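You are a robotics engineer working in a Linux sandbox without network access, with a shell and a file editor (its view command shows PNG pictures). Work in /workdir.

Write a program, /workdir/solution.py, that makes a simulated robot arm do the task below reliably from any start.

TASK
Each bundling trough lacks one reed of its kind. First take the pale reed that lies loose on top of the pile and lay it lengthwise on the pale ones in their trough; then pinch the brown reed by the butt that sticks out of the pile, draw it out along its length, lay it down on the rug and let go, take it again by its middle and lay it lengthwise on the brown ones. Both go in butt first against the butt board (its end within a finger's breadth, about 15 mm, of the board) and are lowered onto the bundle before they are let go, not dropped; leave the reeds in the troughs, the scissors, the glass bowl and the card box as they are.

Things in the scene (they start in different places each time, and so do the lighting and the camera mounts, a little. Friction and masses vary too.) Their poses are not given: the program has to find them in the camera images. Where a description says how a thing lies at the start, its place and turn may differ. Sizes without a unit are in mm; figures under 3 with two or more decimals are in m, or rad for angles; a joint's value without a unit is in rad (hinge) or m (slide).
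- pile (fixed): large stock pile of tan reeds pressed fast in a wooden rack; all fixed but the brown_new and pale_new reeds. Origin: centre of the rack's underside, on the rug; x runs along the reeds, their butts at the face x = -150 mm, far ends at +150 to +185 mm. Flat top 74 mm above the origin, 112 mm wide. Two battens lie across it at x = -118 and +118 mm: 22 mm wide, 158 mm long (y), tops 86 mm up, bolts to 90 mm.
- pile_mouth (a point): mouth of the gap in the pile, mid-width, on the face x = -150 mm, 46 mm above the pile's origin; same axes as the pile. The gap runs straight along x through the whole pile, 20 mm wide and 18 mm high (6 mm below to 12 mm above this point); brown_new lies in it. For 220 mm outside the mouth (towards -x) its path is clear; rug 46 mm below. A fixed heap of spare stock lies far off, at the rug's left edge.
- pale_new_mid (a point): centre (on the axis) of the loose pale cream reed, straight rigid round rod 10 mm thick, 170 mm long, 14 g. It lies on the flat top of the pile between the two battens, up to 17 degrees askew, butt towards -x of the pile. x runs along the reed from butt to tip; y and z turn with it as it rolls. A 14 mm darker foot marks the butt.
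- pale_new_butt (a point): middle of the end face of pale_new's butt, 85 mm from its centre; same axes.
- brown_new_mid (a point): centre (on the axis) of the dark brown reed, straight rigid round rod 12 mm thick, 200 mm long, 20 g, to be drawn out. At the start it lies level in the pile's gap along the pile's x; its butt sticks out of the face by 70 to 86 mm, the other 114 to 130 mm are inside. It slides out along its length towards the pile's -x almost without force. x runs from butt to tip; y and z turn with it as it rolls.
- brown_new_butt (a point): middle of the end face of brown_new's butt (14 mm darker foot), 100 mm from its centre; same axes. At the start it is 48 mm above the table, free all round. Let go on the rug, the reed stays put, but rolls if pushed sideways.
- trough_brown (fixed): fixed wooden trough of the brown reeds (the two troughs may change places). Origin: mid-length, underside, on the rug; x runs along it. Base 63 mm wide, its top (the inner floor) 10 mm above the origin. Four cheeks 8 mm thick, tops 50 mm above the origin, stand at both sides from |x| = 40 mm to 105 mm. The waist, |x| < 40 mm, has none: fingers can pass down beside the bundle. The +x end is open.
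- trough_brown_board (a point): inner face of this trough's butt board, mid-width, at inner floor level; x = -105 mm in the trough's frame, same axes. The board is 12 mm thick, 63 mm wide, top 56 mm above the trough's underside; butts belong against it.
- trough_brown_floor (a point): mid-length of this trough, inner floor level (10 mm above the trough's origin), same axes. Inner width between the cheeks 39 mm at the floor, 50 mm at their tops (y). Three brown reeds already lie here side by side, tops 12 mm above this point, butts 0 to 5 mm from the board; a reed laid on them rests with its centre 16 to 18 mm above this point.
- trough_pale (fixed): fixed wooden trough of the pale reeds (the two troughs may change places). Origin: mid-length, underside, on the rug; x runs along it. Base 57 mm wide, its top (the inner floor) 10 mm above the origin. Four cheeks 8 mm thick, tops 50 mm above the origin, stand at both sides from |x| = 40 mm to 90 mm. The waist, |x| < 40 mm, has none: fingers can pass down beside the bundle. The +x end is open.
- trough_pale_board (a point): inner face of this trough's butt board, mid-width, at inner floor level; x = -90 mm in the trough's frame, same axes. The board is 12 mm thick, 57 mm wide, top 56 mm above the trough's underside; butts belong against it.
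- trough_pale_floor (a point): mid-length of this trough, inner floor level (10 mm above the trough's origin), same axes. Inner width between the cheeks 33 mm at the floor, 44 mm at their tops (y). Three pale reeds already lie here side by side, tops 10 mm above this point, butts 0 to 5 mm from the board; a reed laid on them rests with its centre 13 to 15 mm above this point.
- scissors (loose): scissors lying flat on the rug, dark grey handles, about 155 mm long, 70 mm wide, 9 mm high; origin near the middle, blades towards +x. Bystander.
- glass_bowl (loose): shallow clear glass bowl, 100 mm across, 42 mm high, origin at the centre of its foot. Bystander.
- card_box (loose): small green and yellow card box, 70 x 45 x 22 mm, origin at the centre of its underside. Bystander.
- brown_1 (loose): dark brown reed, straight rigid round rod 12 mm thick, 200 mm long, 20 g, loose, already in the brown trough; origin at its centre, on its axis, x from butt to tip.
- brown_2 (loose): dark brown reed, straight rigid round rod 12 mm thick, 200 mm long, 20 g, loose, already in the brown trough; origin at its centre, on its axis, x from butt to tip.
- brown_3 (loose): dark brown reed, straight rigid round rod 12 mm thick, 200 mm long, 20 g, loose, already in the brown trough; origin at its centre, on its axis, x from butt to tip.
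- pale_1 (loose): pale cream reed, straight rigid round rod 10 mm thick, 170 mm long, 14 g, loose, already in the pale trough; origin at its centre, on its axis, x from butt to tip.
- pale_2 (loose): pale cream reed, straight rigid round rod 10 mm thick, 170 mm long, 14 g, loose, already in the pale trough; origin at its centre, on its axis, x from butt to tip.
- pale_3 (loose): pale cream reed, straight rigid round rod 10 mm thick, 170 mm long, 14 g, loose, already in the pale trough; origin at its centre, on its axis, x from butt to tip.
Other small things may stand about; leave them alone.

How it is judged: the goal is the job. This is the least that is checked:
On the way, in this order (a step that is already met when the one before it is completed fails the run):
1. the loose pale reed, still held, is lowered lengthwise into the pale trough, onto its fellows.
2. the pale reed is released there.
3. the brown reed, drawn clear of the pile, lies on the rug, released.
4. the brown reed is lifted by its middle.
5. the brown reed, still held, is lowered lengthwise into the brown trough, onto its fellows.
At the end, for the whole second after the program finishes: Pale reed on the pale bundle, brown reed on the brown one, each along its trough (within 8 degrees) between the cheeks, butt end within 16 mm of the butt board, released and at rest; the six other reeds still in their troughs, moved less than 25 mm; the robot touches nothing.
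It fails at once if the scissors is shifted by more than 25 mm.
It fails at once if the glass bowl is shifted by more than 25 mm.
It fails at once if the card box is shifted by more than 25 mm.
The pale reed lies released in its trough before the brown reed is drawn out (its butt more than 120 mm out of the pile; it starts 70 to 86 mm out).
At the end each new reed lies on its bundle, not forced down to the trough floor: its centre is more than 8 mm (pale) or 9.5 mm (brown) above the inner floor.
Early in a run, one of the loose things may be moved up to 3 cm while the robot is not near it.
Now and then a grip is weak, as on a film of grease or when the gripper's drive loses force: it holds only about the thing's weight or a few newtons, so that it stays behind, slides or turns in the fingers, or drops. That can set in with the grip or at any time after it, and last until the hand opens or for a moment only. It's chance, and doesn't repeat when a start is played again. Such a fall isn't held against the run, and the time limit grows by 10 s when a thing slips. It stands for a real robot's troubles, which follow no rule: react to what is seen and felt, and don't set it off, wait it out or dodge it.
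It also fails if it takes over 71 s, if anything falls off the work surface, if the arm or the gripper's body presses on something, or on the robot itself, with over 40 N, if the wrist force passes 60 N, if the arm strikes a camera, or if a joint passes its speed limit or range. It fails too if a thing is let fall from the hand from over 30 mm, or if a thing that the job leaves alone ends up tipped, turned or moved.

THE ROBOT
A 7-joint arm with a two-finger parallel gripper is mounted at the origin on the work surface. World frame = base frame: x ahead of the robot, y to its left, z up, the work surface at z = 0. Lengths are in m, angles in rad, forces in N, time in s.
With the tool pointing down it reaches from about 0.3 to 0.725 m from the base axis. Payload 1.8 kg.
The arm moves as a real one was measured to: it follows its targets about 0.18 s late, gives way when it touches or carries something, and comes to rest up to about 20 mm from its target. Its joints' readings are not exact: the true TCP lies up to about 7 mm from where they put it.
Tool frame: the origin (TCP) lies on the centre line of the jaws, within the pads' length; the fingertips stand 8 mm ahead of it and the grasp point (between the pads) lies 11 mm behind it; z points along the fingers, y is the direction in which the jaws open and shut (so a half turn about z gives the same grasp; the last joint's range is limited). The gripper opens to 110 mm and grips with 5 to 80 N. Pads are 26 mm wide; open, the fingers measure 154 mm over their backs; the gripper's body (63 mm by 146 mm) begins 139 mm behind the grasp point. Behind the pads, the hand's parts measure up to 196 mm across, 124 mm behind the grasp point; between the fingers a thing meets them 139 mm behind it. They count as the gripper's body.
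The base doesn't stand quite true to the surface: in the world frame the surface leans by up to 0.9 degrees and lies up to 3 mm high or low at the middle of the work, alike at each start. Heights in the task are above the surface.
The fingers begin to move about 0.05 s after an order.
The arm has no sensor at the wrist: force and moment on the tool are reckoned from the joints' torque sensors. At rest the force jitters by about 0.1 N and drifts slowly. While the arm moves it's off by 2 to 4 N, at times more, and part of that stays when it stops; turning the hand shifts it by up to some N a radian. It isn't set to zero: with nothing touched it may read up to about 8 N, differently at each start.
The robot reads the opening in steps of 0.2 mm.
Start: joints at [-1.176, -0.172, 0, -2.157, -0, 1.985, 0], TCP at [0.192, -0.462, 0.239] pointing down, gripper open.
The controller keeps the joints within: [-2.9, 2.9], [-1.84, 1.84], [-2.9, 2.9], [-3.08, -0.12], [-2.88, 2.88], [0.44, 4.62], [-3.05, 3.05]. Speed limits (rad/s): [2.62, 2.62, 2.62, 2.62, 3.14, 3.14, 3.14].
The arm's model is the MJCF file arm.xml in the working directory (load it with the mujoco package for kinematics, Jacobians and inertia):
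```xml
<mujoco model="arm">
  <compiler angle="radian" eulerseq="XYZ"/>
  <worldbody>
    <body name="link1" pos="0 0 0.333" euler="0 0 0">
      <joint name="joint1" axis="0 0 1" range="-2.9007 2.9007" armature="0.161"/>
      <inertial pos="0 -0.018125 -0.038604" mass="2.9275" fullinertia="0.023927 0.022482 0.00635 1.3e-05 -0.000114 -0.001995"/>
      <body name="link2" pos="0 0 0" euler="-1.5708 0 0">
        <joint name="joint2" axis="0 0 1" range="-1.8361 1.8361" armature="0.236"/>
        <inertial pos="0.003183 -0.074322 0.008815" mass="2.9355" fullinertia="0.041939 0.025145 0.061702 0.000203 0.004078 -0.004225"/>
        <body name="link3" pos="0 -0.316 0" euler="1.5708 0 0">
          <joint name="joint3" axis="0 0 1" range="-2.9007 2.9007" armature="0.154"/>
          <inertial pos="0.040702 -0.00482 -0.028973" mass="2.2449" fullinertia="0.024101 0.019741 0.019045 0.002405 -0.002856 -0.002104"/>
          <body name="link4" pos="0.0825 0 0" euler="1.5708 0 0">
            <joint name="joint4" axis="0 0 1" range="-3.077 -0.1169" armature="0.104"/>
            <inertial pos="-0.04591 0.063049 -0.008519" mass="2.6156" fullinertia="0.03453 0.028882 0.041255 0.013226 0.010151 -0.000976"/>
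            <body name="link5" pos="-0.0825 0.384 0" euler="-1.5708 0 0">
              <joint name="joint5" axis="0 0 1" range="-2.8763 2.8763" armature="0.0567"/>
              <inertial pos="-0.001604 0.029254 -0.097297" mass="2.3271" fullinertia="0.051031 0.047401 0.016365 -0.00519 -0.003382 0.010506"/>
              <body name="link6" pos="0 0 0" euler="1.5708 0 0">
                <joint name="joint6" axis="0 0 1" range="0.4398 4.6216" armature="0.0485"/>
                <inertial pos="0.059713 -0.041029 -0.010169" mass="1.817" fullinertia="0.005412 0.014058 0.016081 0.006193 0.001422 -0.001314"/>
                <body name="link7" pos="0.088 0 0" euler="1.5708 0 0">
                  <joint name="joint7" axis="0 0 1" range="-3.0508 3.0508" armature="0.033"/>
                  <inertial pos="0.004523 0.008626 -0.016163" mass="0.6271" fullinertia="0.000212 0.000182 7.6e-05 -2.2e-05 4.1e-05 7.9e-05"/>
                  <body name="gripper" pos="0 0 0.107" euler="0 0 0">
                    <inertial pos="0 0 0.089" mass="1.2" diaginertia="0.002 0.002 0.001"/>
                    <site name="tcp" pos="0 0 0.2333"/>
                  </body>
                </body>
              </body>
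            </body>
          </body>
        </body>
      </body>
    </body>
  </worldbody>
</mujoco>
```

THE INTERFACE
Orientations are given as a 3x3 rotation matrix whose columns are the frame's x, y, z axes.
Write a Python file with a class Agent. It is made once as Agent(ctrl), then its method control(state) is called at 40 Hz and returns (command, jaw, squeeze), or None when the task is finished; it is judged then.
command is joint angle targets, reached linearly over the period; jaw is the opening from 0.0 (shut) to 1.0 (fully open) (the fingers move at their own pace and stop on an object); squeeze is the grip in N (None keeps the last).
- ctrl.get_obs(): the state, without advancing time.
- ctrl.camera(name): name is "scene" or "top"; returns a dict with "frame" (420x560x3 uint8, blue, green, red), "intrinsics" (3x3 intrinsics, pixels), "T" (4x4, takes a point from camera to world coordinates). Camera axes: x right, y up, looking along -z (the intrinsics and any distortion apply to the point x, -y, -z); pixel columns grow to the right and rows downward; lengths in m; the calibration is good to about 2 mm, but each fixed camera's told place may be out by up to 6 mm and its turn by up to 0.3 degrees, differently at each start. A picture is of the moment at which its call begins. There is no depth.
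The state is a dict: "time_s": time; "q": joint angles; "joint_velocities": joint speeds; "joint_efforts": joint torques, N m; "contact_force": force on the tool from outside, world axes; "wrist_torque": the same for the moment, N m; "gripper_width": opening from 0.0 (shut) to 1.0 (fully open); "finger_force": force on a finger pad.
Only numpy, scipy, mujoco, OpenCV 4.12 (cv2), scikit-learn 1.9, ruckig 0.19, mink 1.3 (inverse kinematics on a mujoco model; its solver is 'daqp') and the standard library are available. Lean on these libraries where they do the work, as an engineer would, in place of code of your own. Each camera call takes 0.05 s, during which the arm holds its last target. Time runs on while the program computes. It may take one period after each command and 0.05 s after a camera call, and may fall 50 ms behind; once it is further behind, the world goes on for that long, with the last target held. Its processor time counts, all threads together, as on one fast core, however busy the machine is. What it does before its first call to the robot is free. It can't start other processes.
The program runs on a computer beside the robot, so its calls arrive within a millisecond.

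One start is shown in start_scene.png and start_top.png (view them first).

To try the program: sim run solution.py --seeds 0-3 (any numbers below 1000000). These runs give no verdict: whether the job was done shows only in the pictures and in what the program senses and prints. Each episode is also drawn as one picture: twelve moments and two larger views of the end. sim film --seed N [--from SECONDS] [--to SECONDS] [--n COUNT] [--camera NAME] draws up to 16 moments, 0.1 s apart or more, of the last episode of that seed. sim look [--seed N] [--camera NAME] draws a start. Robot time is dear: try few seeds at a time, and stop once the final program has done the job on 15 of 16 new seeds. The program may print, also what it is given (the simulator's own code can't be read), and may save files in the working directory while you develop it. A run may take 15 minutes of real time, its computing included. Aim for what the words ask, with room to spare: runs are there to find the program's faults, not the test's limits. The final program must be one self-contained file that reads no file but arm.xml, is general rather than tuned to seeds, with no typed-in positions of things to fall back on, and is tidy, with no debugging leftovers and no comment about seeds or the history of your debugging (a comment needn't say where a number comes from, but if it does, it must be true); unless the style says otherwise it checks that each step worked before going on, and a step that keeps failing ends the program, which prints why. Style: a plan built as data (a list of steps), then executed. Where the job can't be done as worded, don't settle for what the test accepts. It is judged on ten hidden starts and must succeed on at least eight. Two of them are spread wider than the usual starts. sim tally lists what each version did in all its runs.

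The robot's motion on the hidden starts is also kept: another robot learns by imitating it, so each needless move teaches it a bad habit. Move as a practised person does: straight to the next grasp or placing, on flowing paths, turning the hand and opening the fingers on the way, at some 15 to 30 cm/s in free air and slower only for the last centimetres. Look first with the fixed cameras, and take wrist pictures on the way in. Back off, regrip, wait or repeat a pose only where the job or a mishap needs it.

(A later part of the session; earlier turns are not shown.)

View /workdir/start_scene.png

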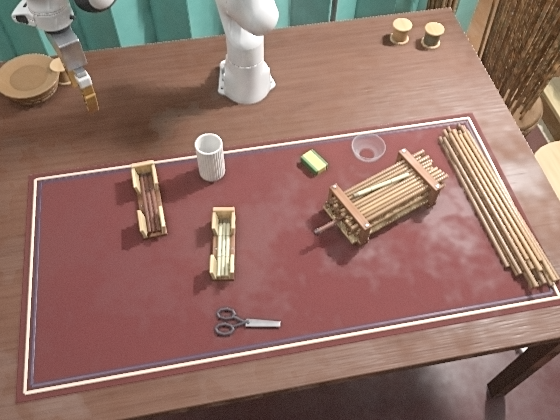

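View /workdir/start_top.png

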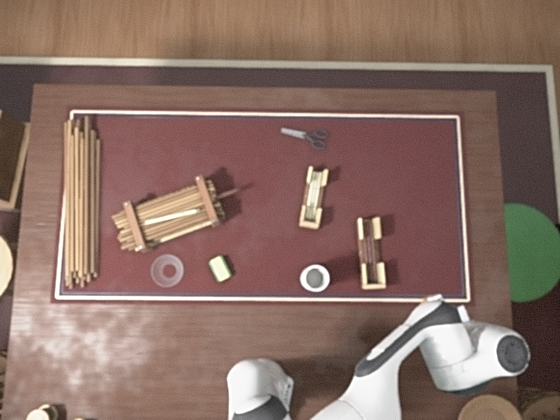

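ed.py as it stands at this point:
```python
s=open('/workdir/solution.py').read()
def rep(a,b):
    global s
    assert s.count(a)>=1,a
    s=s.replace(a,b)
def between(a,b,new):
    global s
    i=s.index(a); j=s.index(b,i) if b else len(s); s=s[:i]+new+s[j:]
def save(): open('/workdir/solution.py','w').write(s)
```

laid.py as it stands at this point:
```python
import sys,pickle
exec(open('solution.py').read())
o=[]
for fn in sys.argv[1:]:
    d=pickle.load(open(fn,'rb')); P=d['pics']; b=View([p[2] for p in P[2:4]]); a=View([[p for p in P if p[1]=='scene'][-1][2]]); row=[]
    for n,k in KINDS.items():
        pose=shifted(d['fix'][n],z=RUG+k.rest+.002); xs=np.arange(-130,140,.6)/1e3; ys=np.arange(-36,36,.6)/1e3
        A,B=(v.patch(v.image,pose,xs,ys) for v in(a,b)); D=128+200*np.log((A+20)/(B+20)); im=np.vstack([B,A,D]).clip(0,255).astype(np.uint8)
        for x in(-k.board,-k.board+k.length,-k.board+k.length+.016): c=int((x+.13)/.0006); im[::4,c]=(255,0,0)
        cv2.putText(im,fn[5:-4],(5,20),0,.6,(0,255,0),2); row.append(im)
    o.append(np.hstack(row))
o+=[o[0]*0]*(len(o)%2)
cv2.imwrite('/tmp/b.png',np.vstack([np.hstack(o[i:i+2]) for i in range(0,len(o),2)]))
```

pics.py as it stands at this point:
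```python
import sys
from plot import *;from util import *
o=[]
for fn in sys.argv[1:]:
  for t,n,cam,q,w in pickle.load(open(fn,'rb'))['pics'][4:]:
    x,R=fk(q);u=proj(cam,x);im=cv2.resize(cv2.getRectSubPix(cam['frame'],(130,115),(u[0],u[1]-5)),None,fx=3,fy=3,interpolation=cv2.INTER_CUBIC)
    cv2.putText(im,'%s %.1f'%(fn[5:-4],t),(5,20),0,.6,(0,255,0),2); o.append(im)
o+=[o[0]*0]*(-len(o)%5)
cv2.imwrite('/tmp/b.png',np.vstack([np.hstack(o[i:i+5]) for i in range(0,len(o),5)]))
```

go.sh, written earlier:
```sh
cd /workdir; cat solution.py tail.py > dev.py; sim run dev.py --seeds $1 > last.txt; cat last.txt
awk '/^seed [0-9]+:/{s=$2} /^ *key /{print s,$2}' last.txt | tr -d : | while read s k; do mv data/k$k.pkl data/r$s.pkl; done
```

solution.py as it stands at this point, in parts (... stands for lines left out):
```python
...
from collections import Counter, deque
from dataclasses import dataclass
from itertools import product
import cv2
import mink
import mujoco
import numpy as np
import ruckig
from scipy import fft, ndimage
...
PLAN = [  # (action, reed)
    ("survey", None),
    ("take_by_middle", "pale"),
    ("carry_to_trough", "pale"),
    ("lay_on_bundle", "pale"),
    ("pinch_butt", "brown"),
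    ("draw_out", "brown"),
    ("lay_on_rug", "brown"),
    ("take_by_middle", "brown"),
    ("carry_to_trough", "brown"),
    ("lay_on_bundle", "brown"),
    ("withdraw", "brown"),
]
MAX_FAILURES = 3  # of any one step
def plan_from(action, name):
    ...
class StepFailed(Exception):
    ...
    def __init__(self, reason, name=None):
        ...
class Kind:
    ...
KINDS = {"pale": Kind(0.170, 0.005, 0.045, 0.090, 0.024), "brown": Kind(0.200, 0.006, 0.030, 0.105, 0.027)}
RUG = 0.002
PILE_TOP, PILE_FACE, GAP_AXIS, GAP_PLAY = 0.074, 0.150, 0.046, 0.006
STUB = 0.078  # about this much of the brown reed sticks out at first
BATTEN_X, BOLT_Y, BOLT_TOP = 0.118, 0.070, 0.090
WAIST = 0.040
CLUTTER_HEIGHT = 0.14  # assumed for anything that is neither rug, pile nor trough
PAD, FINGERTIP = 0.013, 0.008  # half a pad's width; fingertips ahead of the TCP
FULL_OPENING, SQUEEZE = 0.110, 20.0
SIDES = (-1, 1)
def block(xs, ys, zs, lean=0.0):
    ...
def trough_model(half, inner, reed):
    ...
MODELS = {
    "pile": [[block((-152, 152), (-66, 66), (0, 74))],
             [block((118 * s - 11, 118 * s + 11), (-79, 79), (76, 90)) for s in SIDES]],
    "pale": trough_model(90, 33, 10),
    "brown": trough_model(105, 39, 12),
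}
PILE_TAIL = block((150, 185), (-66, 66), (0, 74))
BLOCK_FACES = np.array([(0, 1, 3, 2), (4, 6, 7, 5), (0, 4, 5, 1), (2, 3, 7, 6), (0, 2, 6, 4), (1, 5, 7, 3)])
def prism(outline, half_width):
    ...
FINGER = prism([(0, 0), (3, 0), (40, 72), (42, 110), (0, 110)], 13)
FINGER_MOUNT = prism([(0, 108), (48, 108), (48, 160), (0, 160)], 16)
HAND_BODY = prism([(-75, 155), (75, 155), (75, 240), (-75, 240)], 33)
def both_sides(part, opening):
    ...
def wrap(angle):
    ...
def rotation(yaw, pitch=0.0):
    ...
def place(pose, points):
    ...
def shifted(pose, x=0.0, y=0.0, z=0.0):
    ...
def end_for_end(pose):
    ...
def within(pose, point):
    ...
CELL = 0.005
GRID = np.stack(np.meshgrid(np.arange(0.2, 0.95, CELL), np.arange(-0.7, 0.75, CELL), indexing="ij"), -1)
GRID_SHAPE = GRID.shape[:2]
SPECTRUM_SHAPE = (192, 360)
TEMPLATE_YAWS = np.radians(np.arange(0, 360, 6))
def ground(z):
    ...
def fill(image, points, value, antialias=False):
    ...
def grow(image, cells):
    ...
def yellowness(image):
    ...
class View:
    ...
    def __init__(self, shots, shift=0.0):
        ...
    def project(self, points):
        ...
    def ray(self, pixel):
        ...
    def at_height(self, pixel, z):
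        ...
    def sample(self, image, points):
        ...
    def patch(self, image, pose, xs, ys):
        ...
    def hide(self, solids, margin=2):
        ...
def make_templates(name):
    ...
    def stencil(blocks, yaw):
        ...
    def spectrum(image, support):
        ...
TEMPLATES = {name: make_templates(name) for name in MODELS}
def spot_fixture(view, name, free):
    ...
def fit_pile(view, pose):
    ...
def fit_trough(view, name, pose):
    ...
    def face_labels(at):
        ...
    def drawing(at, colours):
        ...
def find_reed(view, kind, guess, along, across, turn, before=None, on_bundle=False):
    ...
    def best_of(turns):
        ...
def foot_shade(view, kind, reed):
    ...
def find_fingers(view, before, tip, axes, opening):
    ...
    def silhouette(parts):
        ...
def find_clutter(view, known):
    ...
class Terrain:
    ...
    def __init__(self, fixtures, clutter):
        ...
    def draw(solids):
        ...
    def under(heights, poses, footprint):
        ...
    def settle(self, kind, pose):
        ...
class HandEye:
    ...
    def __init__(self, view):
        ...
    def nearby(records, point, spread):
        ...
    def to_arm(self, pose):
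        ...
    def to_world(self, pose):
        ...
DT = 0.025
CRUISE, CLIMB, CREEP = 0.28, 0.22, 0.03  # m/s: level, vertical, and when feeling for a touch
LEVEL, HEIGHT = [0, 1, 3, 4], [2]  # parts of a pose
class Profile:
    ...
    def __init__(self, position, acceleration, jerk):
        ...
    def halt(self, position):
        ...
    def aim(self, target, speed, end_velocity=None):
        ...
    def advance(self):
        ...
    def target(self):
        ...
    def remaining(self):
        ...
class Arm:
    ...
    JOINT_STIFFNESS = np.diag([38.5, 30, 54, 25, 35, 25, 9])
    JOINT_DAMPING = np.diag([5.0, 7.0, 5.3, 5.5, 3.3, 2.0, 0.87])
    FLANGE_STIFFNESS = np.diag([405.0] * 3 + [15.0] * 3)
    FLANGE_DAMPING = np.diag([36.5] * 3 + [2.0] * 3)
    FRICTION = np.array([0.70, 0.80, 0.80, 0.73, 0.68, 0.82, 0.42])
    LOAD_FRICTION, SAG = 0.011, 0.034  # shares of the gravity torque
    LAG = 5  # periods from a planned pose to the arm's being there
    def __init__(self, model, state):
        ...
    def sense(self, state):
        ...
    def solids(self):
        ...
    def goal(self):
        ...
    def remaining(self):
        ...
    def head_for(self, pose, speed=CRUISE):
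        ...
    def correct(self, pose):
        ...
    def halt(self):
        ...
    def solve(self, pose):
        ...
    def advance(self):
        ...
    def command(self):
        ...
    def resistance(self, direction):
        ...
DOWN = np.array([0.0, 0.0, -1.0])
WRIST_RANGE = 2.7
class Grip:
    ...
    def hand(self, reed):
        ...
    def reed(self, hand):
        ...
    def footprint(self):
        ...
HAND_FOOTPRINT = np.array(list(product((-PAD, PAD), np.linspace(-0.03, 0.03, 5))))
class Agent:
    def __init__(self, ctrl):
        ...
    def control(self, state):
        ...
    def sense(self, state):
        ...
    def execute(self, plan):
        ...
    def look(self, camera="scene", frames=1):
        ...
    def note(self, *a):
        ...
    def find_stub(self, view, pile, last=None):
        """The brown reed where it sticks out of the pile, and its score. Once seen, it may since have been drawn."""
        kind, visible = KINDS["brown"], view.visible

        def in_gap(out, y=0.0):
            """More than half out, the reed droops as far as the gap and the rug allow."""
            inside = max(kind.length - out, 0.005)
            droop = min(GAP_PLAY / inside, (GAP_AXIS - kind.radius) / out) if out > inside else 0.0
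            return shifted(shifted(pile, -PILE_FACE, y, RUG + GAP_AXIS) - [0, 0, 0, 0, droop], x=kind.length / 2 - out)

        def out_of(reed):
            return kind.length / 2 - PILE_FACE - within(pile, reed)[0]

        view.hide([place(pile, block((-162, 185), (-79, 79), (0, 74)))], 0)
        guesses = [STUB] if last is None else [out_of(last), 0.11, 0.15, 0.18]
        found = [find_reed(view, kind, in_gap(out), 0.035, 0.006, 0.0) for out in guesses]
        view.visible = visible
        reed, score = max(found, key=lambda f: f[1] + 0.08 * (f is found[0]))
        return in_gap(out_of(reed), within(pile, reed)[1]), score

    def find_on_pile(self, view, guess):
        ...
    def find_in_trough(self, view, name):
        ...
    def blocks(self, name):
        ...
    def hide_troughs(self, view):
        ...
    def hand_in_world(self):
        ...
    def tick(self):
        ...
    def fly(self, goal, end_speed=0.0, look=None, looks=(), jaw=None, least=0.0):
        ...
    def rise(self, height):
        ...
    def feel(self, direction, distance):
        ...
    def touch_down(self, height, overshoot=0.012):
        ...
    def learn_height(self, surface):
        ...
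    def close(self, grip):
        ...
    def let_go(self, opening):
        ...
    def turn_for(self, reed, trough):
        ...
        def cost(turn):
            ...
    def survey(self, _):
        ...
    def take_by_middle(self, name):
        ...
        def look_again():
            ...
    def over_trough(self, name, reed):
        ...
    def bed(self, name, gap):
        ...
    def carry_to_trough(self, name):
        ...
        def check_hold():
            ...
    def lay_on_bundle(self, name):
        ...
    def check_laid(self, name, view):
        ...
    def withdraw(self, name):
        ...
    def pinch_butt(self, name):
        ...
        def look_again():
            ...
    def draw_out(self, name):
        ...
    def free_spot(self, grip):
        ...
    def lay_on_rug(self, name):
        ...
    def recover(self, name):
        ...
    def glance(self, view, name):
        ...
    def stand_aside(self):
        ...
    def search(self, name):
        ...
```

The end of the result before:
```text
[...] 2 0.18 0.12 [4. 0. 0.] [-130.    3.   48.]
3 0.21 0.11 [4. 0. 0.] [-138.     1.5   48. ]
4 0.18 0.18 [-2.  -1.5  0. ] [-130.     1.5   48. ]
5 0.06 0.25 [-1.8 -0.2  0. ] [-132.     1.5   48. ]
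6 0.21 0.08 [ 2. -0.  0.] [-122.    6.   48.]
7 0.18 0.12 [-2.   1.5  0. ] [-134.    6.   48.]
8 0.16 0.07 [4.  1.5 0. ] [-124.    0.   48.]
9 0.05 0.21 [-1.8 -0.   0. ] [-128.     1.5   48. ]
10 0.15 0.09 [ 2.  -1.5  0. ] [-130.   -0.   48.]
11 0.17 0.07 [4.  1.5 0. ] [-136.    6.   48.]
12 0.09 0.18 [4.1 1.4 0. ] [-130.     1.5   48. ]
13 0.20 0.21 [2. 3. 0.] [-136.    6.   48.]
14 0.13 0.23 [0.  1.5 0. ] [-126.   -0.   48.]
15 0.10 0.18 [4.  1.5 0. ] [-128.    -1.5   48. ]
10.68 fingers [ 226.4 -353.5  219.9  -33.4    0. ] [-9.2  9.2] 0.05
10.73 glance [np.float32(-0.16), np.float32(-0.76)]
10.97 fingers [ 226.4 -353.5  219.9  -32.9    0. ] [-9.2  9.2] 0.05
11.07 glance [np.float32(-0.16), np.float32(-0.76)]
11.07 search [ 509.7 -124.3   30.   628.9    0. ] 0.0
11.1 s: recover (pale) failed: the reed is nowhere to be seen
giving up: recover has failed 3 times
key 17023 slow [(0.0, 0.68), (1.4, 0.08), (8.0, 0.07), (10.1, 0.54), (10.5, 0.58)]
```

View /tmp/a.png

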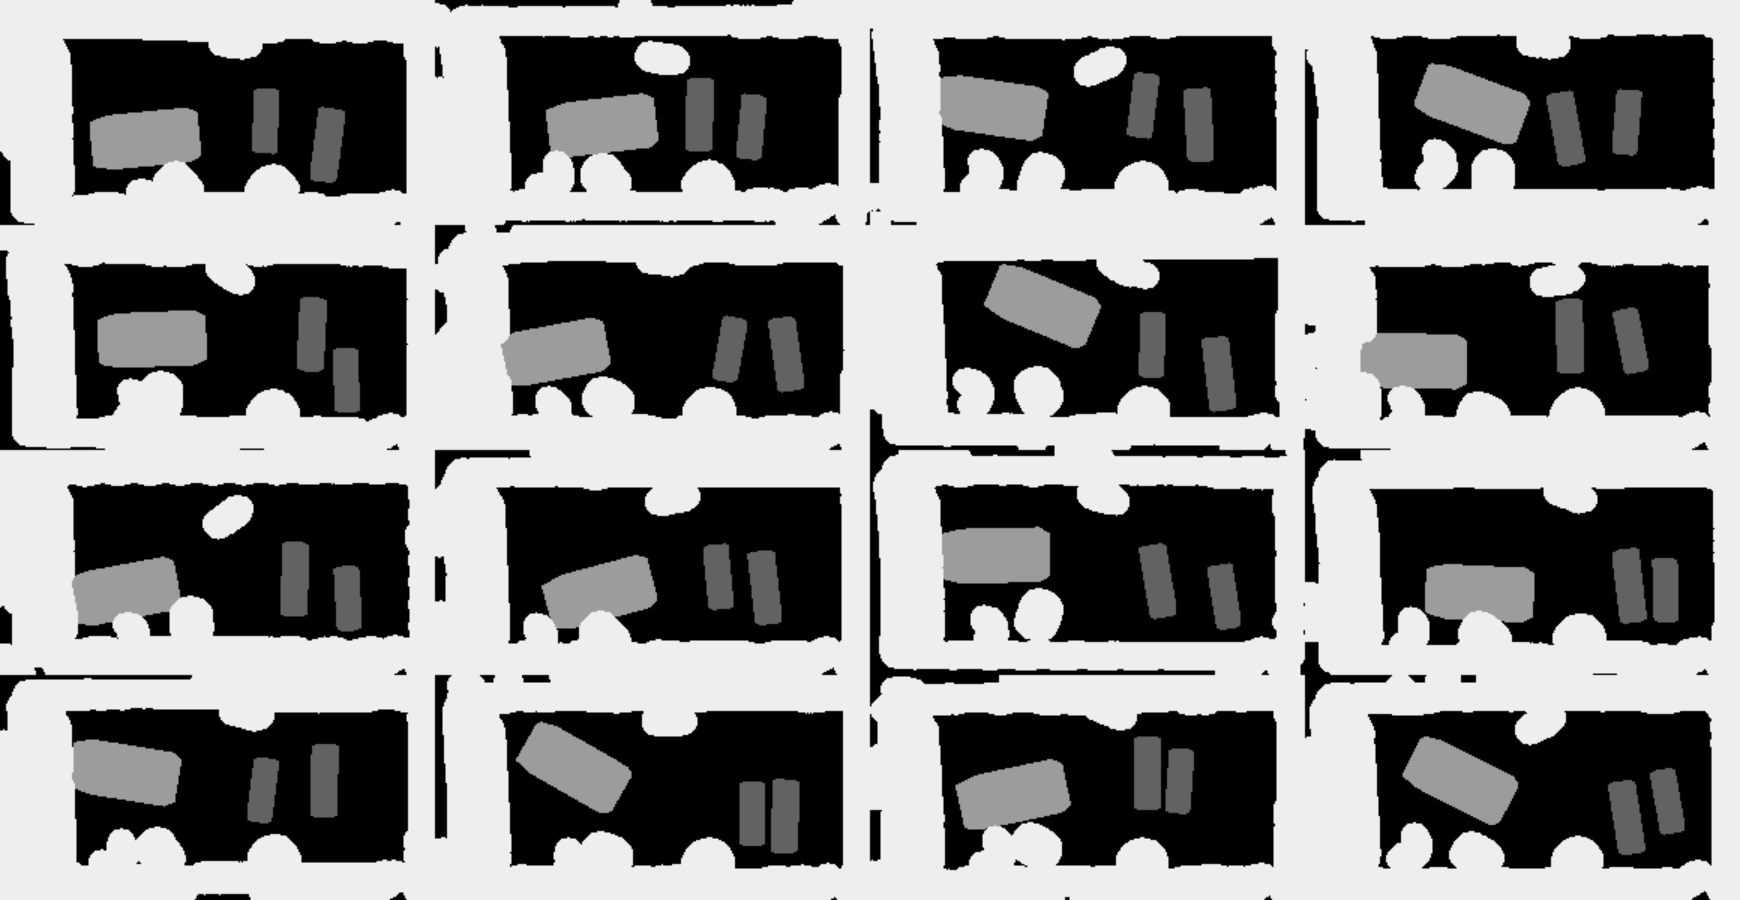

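```bash
cd /workdir; python - <<'E'
from ed import *
rep("return in_gap(out_of(reed), within(pile, reed)[1]), score","return in_gap(out_of(reed), within(pile, reed)[1] / 2), score  # sideways, the gap is as good a guide as the sighting")
save()
E
rm -f data/k*; sh go.sh 0,1,8,10,11,13 | grep -v -E "^ +[0-9.]+ (fingers|pile|pale|brown|reeds)"; python laid.py data/r{0,1,8,10,11,13}.pkl
```

View /tmp/b.png

```text
seed 0: ran (22.32 s, 0.29 s of it while the program computed)
  peaks (forces smoothed over 0.04 s; joint_speed as a share of its limit): {'wrist_N': 8.56, 'joint_speed': 0.44}
  printed:
    0.20 shade 0.32
    1.67 again [0. 0. 0.] 0.0 0.93
    2.57 again [0. 0. 0.] 0.0 0.92
    3.02 again [0. 0. 0.] 0.0 0.84
    4.07 touch [ 0.  0. -1.] [ 468.3  245.    77.1 1371.3    0.4] [ 480.9  240.    77.1 1371.3    0.4] 1.11 10.97 2
    4.34 closed 7.11
    5.57 held [0. 0. 0.] 0.0 0.32
    6.04 held [ 6.3  4.1 -0. ] -4.01 0.34
    7.59 touch [-1.  0.  0.] [ 541.3 -137.3   31.4  -34.1   -7.2] [ 557.4 -140.7   32.5  -34.1   -7.2] 2.08 2.87 3
    8.09 touch [ 0.  0. -1.] [ 543.7 -138.1   23.7  -34.1   -6.7] [ 559.8 -141.5   24.7  -34.1   -6.7] 1.36 5.63 3
    9.79 laid pale [-0.   1.5  0. ] 0.72
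    9.79 stub [0. 0. 0.] 0.21
    10.62 closed 7.95
    10.62 draw 0.12 True
    12.22 spot [ 21.1 -37.  -54.4] -29.95
    14.09 touch [ 0.  0. -1.] [ 512.7  -66.     1.2 1143.6    0.2] [ 531.4  -70.9    2.9 1143.6    0.2] 1.59 6.09 3
    14.87 again [ 3.9 -3.1  0. ] -1.15 0.7
    15.84 touch [ 0.  0. -1.] [ 547.2    4.5    1.3 1124.8    0.3] [ 563.1   -0.4    2.5 1124.8    0.3] 1.52 5.68 2
    16.09 closed 7.95
    17.37 held [0.4 7.5 0. ] -2.87 0.21
    17.77 held [ 0.2  7.5 -0. ] -1.72 0.23
    19.34 touch [-1.   0.1  0. ] [ 462.8 -345.2   34.2 -132.1   -9.3] [ 478.5 -348.    35.4 -132.1   -9.3] 5.42 1.61 7
    19.84 touch [ 0.  0. -1.] [ 464.3 -345.9   26.6 -131.7   -6.3] [ 480.1 -348.7   27.8 -131.7   -6.3] 1.54 3.12 4
    21.02 laid brown [3.9 7.5 0. ] 0.59
    21.0 s: both reeds are in their troughs
    key 45044 slow [(0.0, 0.61)]
seed 1: ran (24.62 s, 0.38 s of it while the program computed)
  peaks (forces smoothed over 0.04 s; joint_speed as a share of its limit): {'wrist_N': 8.13, 'joint_speed': 0.52}
  printed:
    0.20 shade -0.26
    1.52 again [0. 0. 0.] 0.0 0.91
    2.42 again [0. 0. 0.] 0.0 0.91
    2.90 again [0. 0. 0.] 0.0 0.92
    3.92 touch [ 0.  0. -1.] [  527.4   167.7    77.  -1804.5    -0.2] [  521.3   166.     77.  -1804.5    -0.2] 1.08 12.6 2
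    4.20 closed 7.11
    4.6 s: carry_to_trough (pale) failed: the reed has left the fingers
    5.60 glance [np.float32(0.91), np.float32(-0.76)]
    5.60 found [ 524.1  167.5   81.  4469.8    0. ]
    5.65 again [-0.  -0.1  0. ] -0.57 0.91
    6.62 touch [ 0.  0. -1.] [  523.7   168.1    75.4 -1822.3     0.2] [  519.5   166.1    76.4 -1822.3     0.2] 1.39 7.04 2
    6.90 closed 5.75
    8.22 held [-2.  0.  0.] -0.57 0.51
    8.90 held [4.1 4.4 0. ] -1.72 0.39
    10.07 touch [-1.   0.1  0. ] [ 532.6 -308.4   28.2  -92.4   -3.6] [ 527.9 -312.    28.9  -92.4   -3.6] 2.68 3.45 3
    10.45 touch [ 0.  0. -1.] [ 535.8 -310.3   24.7  -91.3   -6.5] [ 531.  -313.9   25.4  -91.3   -6.5] 1.87 3.98 2
    11.90 laid pale [ 6. -0.  0.] 1.12
    11.90 stub [ 0.  -0.8  0. ] 0.3
    13.05 closed 7.95
    13.05 draw 0.12 True
    14.62 spot [-140.8  -71.6  -75.1] -104.96
    17.27 touch [ 0.  0. -1.] [ 580.5 -214.3    1.5 -143.5    0.7] [ 576.6 -218.     3.6 -143.5    0.7] 1.24 6.25 2
    18.05 again [0. 0. 0.] 0.57 0.82
    19.05 touch [ 0.  0. -1.] [ 654.  -225.     1.4 -133.1   -0.6] [ 650.  -228.3    3.1 -133.1   -0.6] 2.31 7.12 2
    19.30 closed 7.95
    20.15 held [0.6 7.5 0. ] -4.58 0.37
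    21.45 touch [-1.  0.  0.] [ 568.  -135.2   33.6  -17.9   -9.7] [ 564.9 -138.5   35.1  -17.9   -9.7] 3.86 2.59 6
    22.07 touch [ 0.  0. -1.] [ 571.4 -136.2   24.2  -17.7  -12.2] [ 568.3 -139.6   25.7  -17.7  -12.2] 3.48 3.52 7
    23.27 laid brown [13.9 -6.1  0. ] 0.93
    23.3 s: both reeds are in their troughs
    key 71882 slow [(0.0, 0.74), (5.5, 0.11)]
seed 8: ran (26.18 s, 0.36 s of it while the program computed)
  peaks (forces smoothed over 0.04 s; joint_speed as a share of its limit): {'wrist_N': 10.44, 'joint_speed': 0.41}
  printed:
    0.20 shade 0.23
    1.98 again [0. 0. 0.] 0.0 0.87
    2.88 again [-0.   0.1  0. ] -0.57 0.85
    3.33 again [ 0.  -0.1  0. ] 0.57 0.86
    4.41 touch [ 0.  0. -1.] [ 478.9  311.9   77.1 1622.2   -0.4] [ 472.6  318.9   77.1 1622.2   -0.4] 1.93 9.77 2
    4.68 closed 7.11
    6.38 held [-6.2 -2.5 -0. ] -4.58 -0.13
    6.4 s: carry_to_trough (pale) failed: the reed has turned or slid in the fingers
    6.38 spot [ -57.4  -39.4 -186. ] -1.76
    7.91 touch [ 0.  0. -1.] [472.3 -65.1   3.2 921.1  -0.2] [465.4 -62.5   4.3 921.1  -0.2] 1.3 6.5 2
    8.13 again [-2.  0.  0.] -0.57 0.51
    8.98 touch [ 0.  0. -1.] [471.3 -66.7   1.1 911.9  -0.4] [463.9 -64.3   3.3 911.9  -0.4] 1.79 9.75 2
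    9.23 closed 7.11
    10.28 held [ 6.5  7.1 -0. ] -4.01 0.42
    10.66 held [12.   1.3  0. ] -1.15 0.44
    12.18 touch [-1.  -0.1  0. ] [ 451.5 -413.8   31.3   55.1   -5.8] [ 447.9 -414.7   33.1   55.1   -5.8] 3.61 2.54 6
    12.63 touch [ 0.  0. -1.] [ 453.3 -414.1   24.7   55.6   -3.4] [ 449.7 -415.    26.4   55.6   -3.4] 1.02 5.12 3
    14.03 laid pale [ 0.  -4.5  0. ] 0.67
    14.03 stub [0. 0. 0.] 0.21
    16.03 closed 7.95
    16.03 draw 0.13 False
    17.26 spot [-16.3   0.3 -39.4] 0.0
    18.21 touch [ 0.  0. -1.] [ 543.4  -26.8    0.7 1759.    -0. ] [ 538.1  -25.3    2.6 1759.    -0. ] 1.27 7.01 2
    19.01 again [0. 0. 0.] -1.15 0.58
    19.98 touch [ 0.  0. -1.] [ 529.5   46.7    1.2 1740.2   -0. ] [ 524.1   49.5    2.4 1740.2   -0. ] 1.37 6.28 2
    20.23 closed 7.95
    21.26 held [2.  1.5 0. ] 0.0 0.47
    23.13 touch [-1.  0.  0.] [ 515.  -236.1   33.4  -34.1   -6.8] [ 512.4 -236.2   35.2  -34.1   -6.8] 2.61 2.91 5
    23.68 touch [ 0.  0. -1.] [ 517.6 -237.4   24.7  -33.7   -6.7] [ 515.  -237.4   26.5  -33.7   -6.7] 1.93 2.92 4
    24.88 laid brown [ 4.  -4.5  0. ] 0.94
    24.9 s: both reeds are in their troughs
    key 91026 slow [(0.0, 0.7)]
seed 10: ran (22.98 s, 0.36 s of it while the program computed)
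  peaks (forces smoothed over 0.04 s; joint_speed as a share of its limit): {'wrist_N': 7.7, 'joint_speed': 0.39}
  printed:
    0.20 shade 0.26
    2.11 again [0. 0. 0.] 0.0 0.96
    3.01 again [0. 0. 0.] 0.0 0.92
    3.46 again [0. 0. 0.] 0.0 0.94
    4.73 touch [ 0.  0. -1.] [ 581.3  311.7   76.9 1500.3   -0.7] [ 583.7  305.4   76.9 1500.3   -0.7] 1.09 2.75 3
    5.01 closed 7.11
    6.73 held [-0. -3. -0.] -0.57 0.59
    7.98 held [12.2  3.9 -0. ] -2.86 0.43
    9.36 touch [-1.  -0.2  0. ] [ 460.4 -434.2   30.1  161.4   -3.3] [ 459.5 -442.8   31.   161.4   -3.3] 2.25 4.81 4
    9.73 touch [ 0.  0. -1.] [ 462.6 -435.6   25.9  162.5   -3.4] [ 461.7 -444.2   26.9  162.5   -3.4] 1.18 4.58 2
    11.13 laid pale [-2.  -1.3  0. ] 1.07
    11.13 stub [-2.  0.  0.] 0.29
    13.18 closed 9.14
    13.18 draw 0.12 False
    14.33 spot [-18.3  -0.4 -39.5] -0.02
    15.28 touch [ 0.  0. -1.] [ 604.5  -38.1    0.9 1597.1   -0.6] [ 606.6  -45.9    3.  1597.1   -0.6] 1.64 7.87 4
    16.06 again [ 2. -3.  0.] -0.57 0.61
    17.01 touch [ 0.  0. -1.] [ 604.7   38.8    1.7 1588.1   -0.6] [ 605.3   32.1    2.8 1588.1   -0.6] 1.13 6.55 2
    17.26 closed 9.14
    18.21 held [ 2.  0. -0.] 0.0 0.36
    19.93 touch [-1.  -0.2  0. ] [ 510.6 -212.8   34.1  171.2   -8.6] [ 510.6 -221.    36.   171.2   -8.6] 4.91 3.03 8
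    20.48 touch [ 0.  0. -1.] [ 512.5 -212.7   25.1  170.6   -6.2] [ 512.5 -220.9   26.9  170.6   -6.2] 1.54 3.37 4
    21.68 laid brown [ 4. -6.  0.] 0.91
    21.7 s: both reeds are in their troughs
    key 40861 slow [(0.0, 0.74)]
seed 11: ran (20.95 s, 0.28 s of it while the program computed)
  peaks (forces smoothed over 0.04 s; joint_speed as a share of its limit): {'wrist_N': 9.38, 'joint_speed': 0.44}
  printed:
    0.20 shade 0.24
    1.38 again [0. 0. 0.] 0.0 1.01
    2.25 again [0. 0. 0.] 0.0 1.01
    2.73 again [0. 0. 0.] 0.0 1.01
    3.77 touch [ 0.  0. -1.] [ 462.8  158.4   77.3 1527.9    0.5] [ 473.1  162.9   77.3 1527.9    0.5] 1.31 9.74 2
    4.05 closed 7.11
    5.58 held [ 8.2  2.5 -0. ] -3.44 0.33
    6.53 held [ 0.6 -7.5  0. ] 4.58 0.0
    7.90 touch [-1. -0.  0.] [ 482.2 -455.6   30.3   25.7   -5.7] [ 491.3 -452.1   31.6   25.7   -5.7] 2.03 2.74 3
    8.32 touch [ 0.  0. -1.] [ 484.5 -456.9   25.3   26.5   -6.4] [ 493.6 -453.4   26.6   26.5   -6.4] 1.88 5.55 4
    9.70 laid pale [0.1 6.  0. ] 0.72
    9.70 stub [-0. -0.  0.] 0.37
    11.20 closed 9.14
    11.20 draw 0.11 False
    12.32 spot [-17.6   0.6 -39.3] 0.03
    13.25 touch [ 0.  0. -1.] [ 448.6 -203.7    1.4 1523.1   -0.1] [ 457.4 -201.9    4.2 1523.1   -0.1] 1.37 8.93 4
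    14.00 again [0.  1.5 0. ] -1.15 0.74
    14.97 touch [ 0.  0. -1.] [ 450.8 -128.9    1.7 1504.6   -0.1] [ 462.4 -125.7    3.9 1504.6   -0.1] 1.08 7.0 3
    15.22 closed 9.14
    16.15 held [6.4 7.1 0. ] -3.44 0.28
    17.95 touch [-1.  -0.1  0. ] [ 493.  -334.7   33.6  120.2   -7.1] [ 503.4 -331.6   36.3  120.2   -7.1] 5.2 2.75 9
    18.48 touch [ 0.  0. -1.] [ 494.9 -334.6   24.8  119.9   -5. ] [ 505.4 -331.5   27.5  119.9   -5. ] 1.08 4.08 4
    19.65 laid brown [4. 6. 0.] 0.83
    19.6 s: both reeds are in their troughs
    key 42446 slow [(0.0, 0.7)]
seed 13: ran (22.31 s, 0.21 s of it while the program computed)
  peaks (forces smoothed over 0.04 s; joint_speed as a share of its limit): {'wrist_N': 8.23, 'joint_speed': 0.32}
  printed:
    0.20 shade 0.41
    1.93 again [0. 0. 0.] 0.0 0.93
    2.83 again [0. 0. 0.] 0.0 0.93
    3.28 again [0. 0. 0.] 0.0 0.93
    4.58 touch [ 0.  0. -1.] [ 621.8  284.5   76.9 1244.6   -1.6] [ 623.7  284.    76.9 1244.6   -1.6] 1.83 3.2 4
    4.86 closed 7.11
    6.38 held [ 2.  -1.5  0. ] -0.57 0.48
    7.31 held [ 8.6  6.8 -0. ] -4.58 0.4
    8.66 touch [-1.  0.  0.] [ 489.6 -310.4   30.7   -1.7   -7.1] [ 490.3 -312.6   31.7   -1.7   -7.1] 3.79 2.76 5
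    9.11 touch [ 0.  0. -1.] [ 491.7 -311.1   24.7   -1.9   -5.2] [ 492.4 -313.4   25.6   -1.9   -5.2] 1.56 4.34 3
    10.51 laid pale [4.  4.5 0. ] 0.83
    10.51 stub [-2. -0.  0.] 0.38
    12.01 closed 9.14
    12.01 draw 0.11 False
    13.11 spot [-16.8  -0.2 -39. ] 0.01
    14.03 touch [ 0.  0. -1.] [ 452.1  -34.4    1.7 1052.4    0.9] [ 454.9  -36.7    3.6 1052.4    0.9] 1.58 7.32 4
    14.81 again [ 2. -0.  0.] -1.15 0.75
    15.78 touch [ 0.  0. -1.] [ 489.9   32.4    1.5 1033.4    0.7] [ 492.4   30.3    3.1 1033.4    0.7] 1.64 6.72 3
    16.03 closed 9.14
    17.23 held [ 4.1  2.9 -0. ] -1.72 0.34
    17.83 held [ 0.6 -7.5 -0. ] 4.58 0.0
    19.28 touch [-1.  0.  0.] [ 477.5 -420.5   33.2  -37.5   -8.5] [ 480.  -422.6   35.6  -37.5   -8.5] 3.76 2.78 6
    19.83 touch [ 0.  0. -1.] [ 479.2 -421.2   25.7  -36.5   -6.8] [ 481.7 -423.3   28.1  -36.5   -6.8] 3.18 3.14 7
    21.01 laid brown [0.1 7.5 0. ] 0.8
    21.0 s: both reeds are in their troughs
    key 15339 slow [(0.0, 0.57)]
seed 0 drawn, picture: /workdir/pics/film_37_0.png
seed 1 drawn, picture: /workdir/pics/film_37_1.png
seed 8 drawn, picture: /workdir/pics/film_37_8.png
seed 10 drawn, picture: /workdir/pics/film_37_10.png
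seed 11 drawn, picture: /workdir/pics/film_37_11.png
seed 13 drawn, picture: /workdir/pics/film_37_13.png
6 run
```

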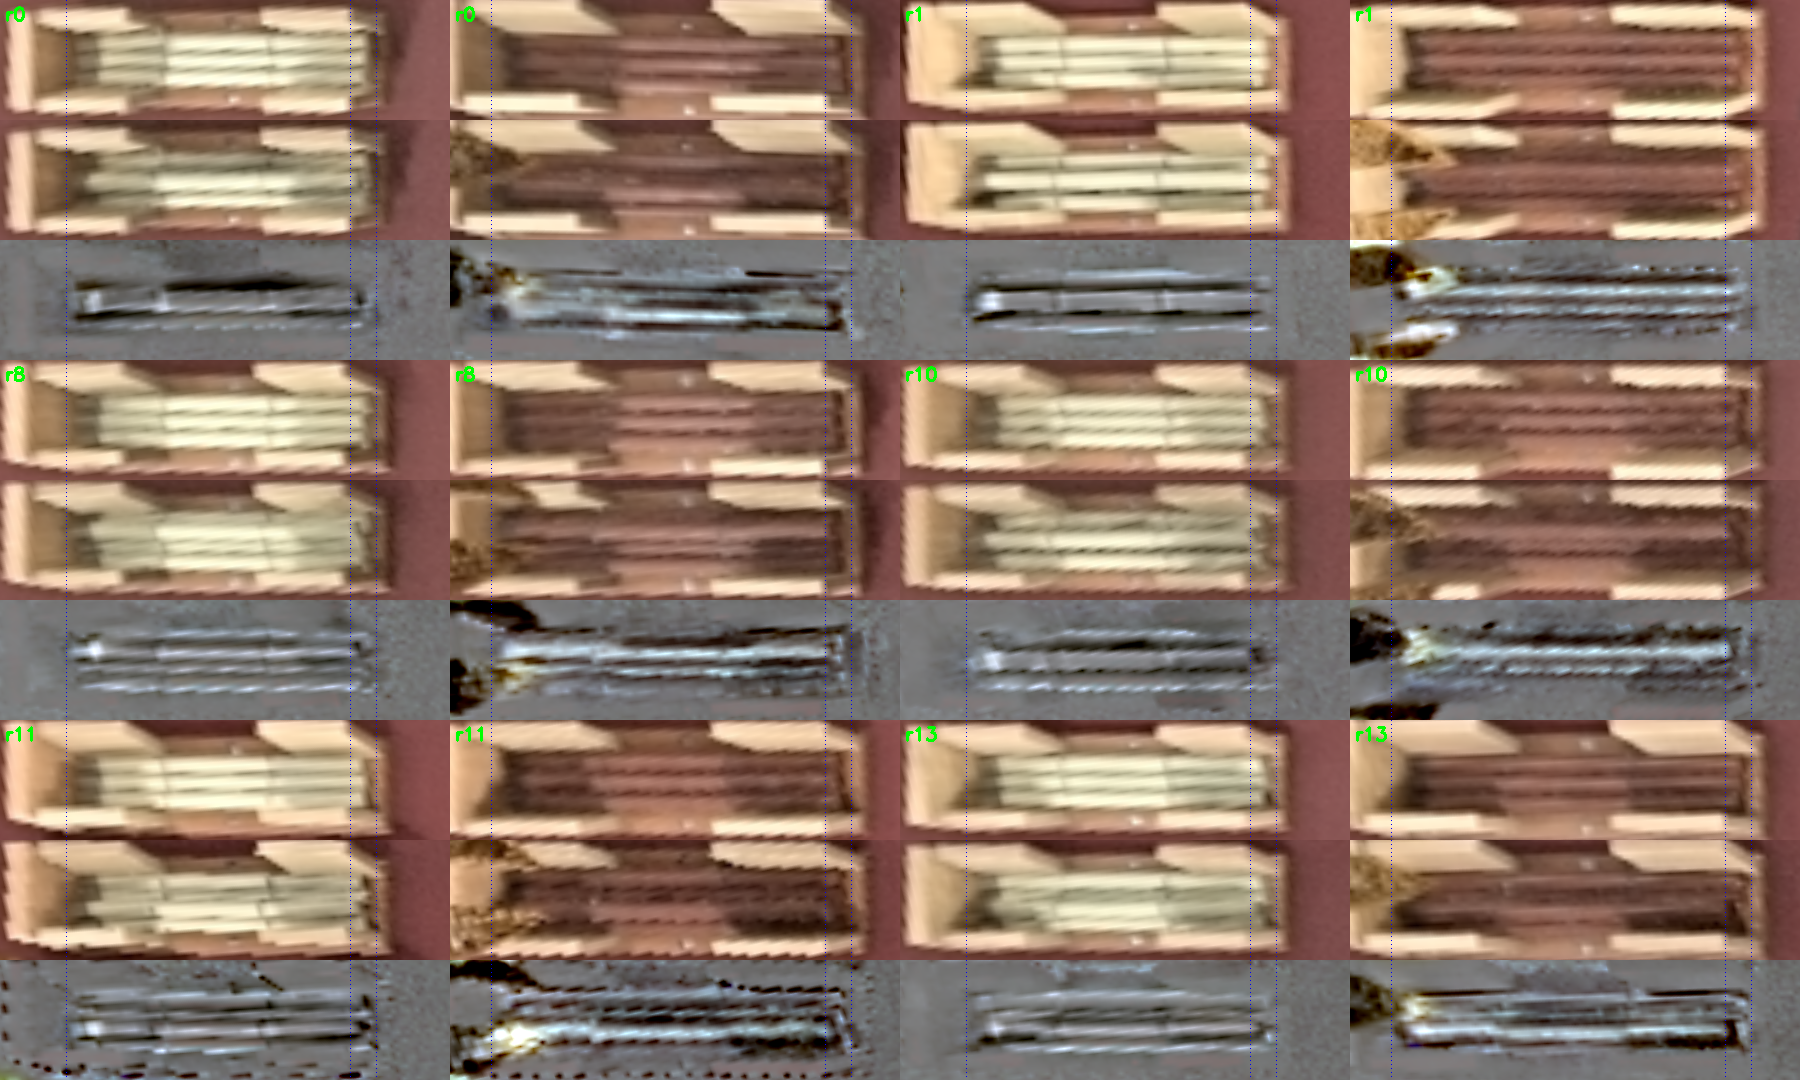

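```bash
cd /workdir; python pics.py data/r8.pkl; grep -A22 "^seed 8: " last.txt | grep fingers
```

View /tmp/b.png

```text
    1.93 fingers [ 307.2 -153.2  231.9  -60.    -2.3] [-0.3  2.2] 0.78
    2.83 fingers [387.8  86.4 230.9 788.6  -0.7] [-0.2  3.2] 0.71
    3.28 fingers [ 430.   205.4  220.4 1207.9   -0.9] [-1.7  2.2] 0.95
    6.33 fingers [467.1  21.2 189.  981.4   0.5] [0.8 2.5] 0.81
    6.4 s: carry_to_trough (pale) failed: the reed has turned or slid in the fingers
    8.08 fingers [465.9 -62.6   4.6 921.   -0.8] [-0.2  3.2] 0.82
```

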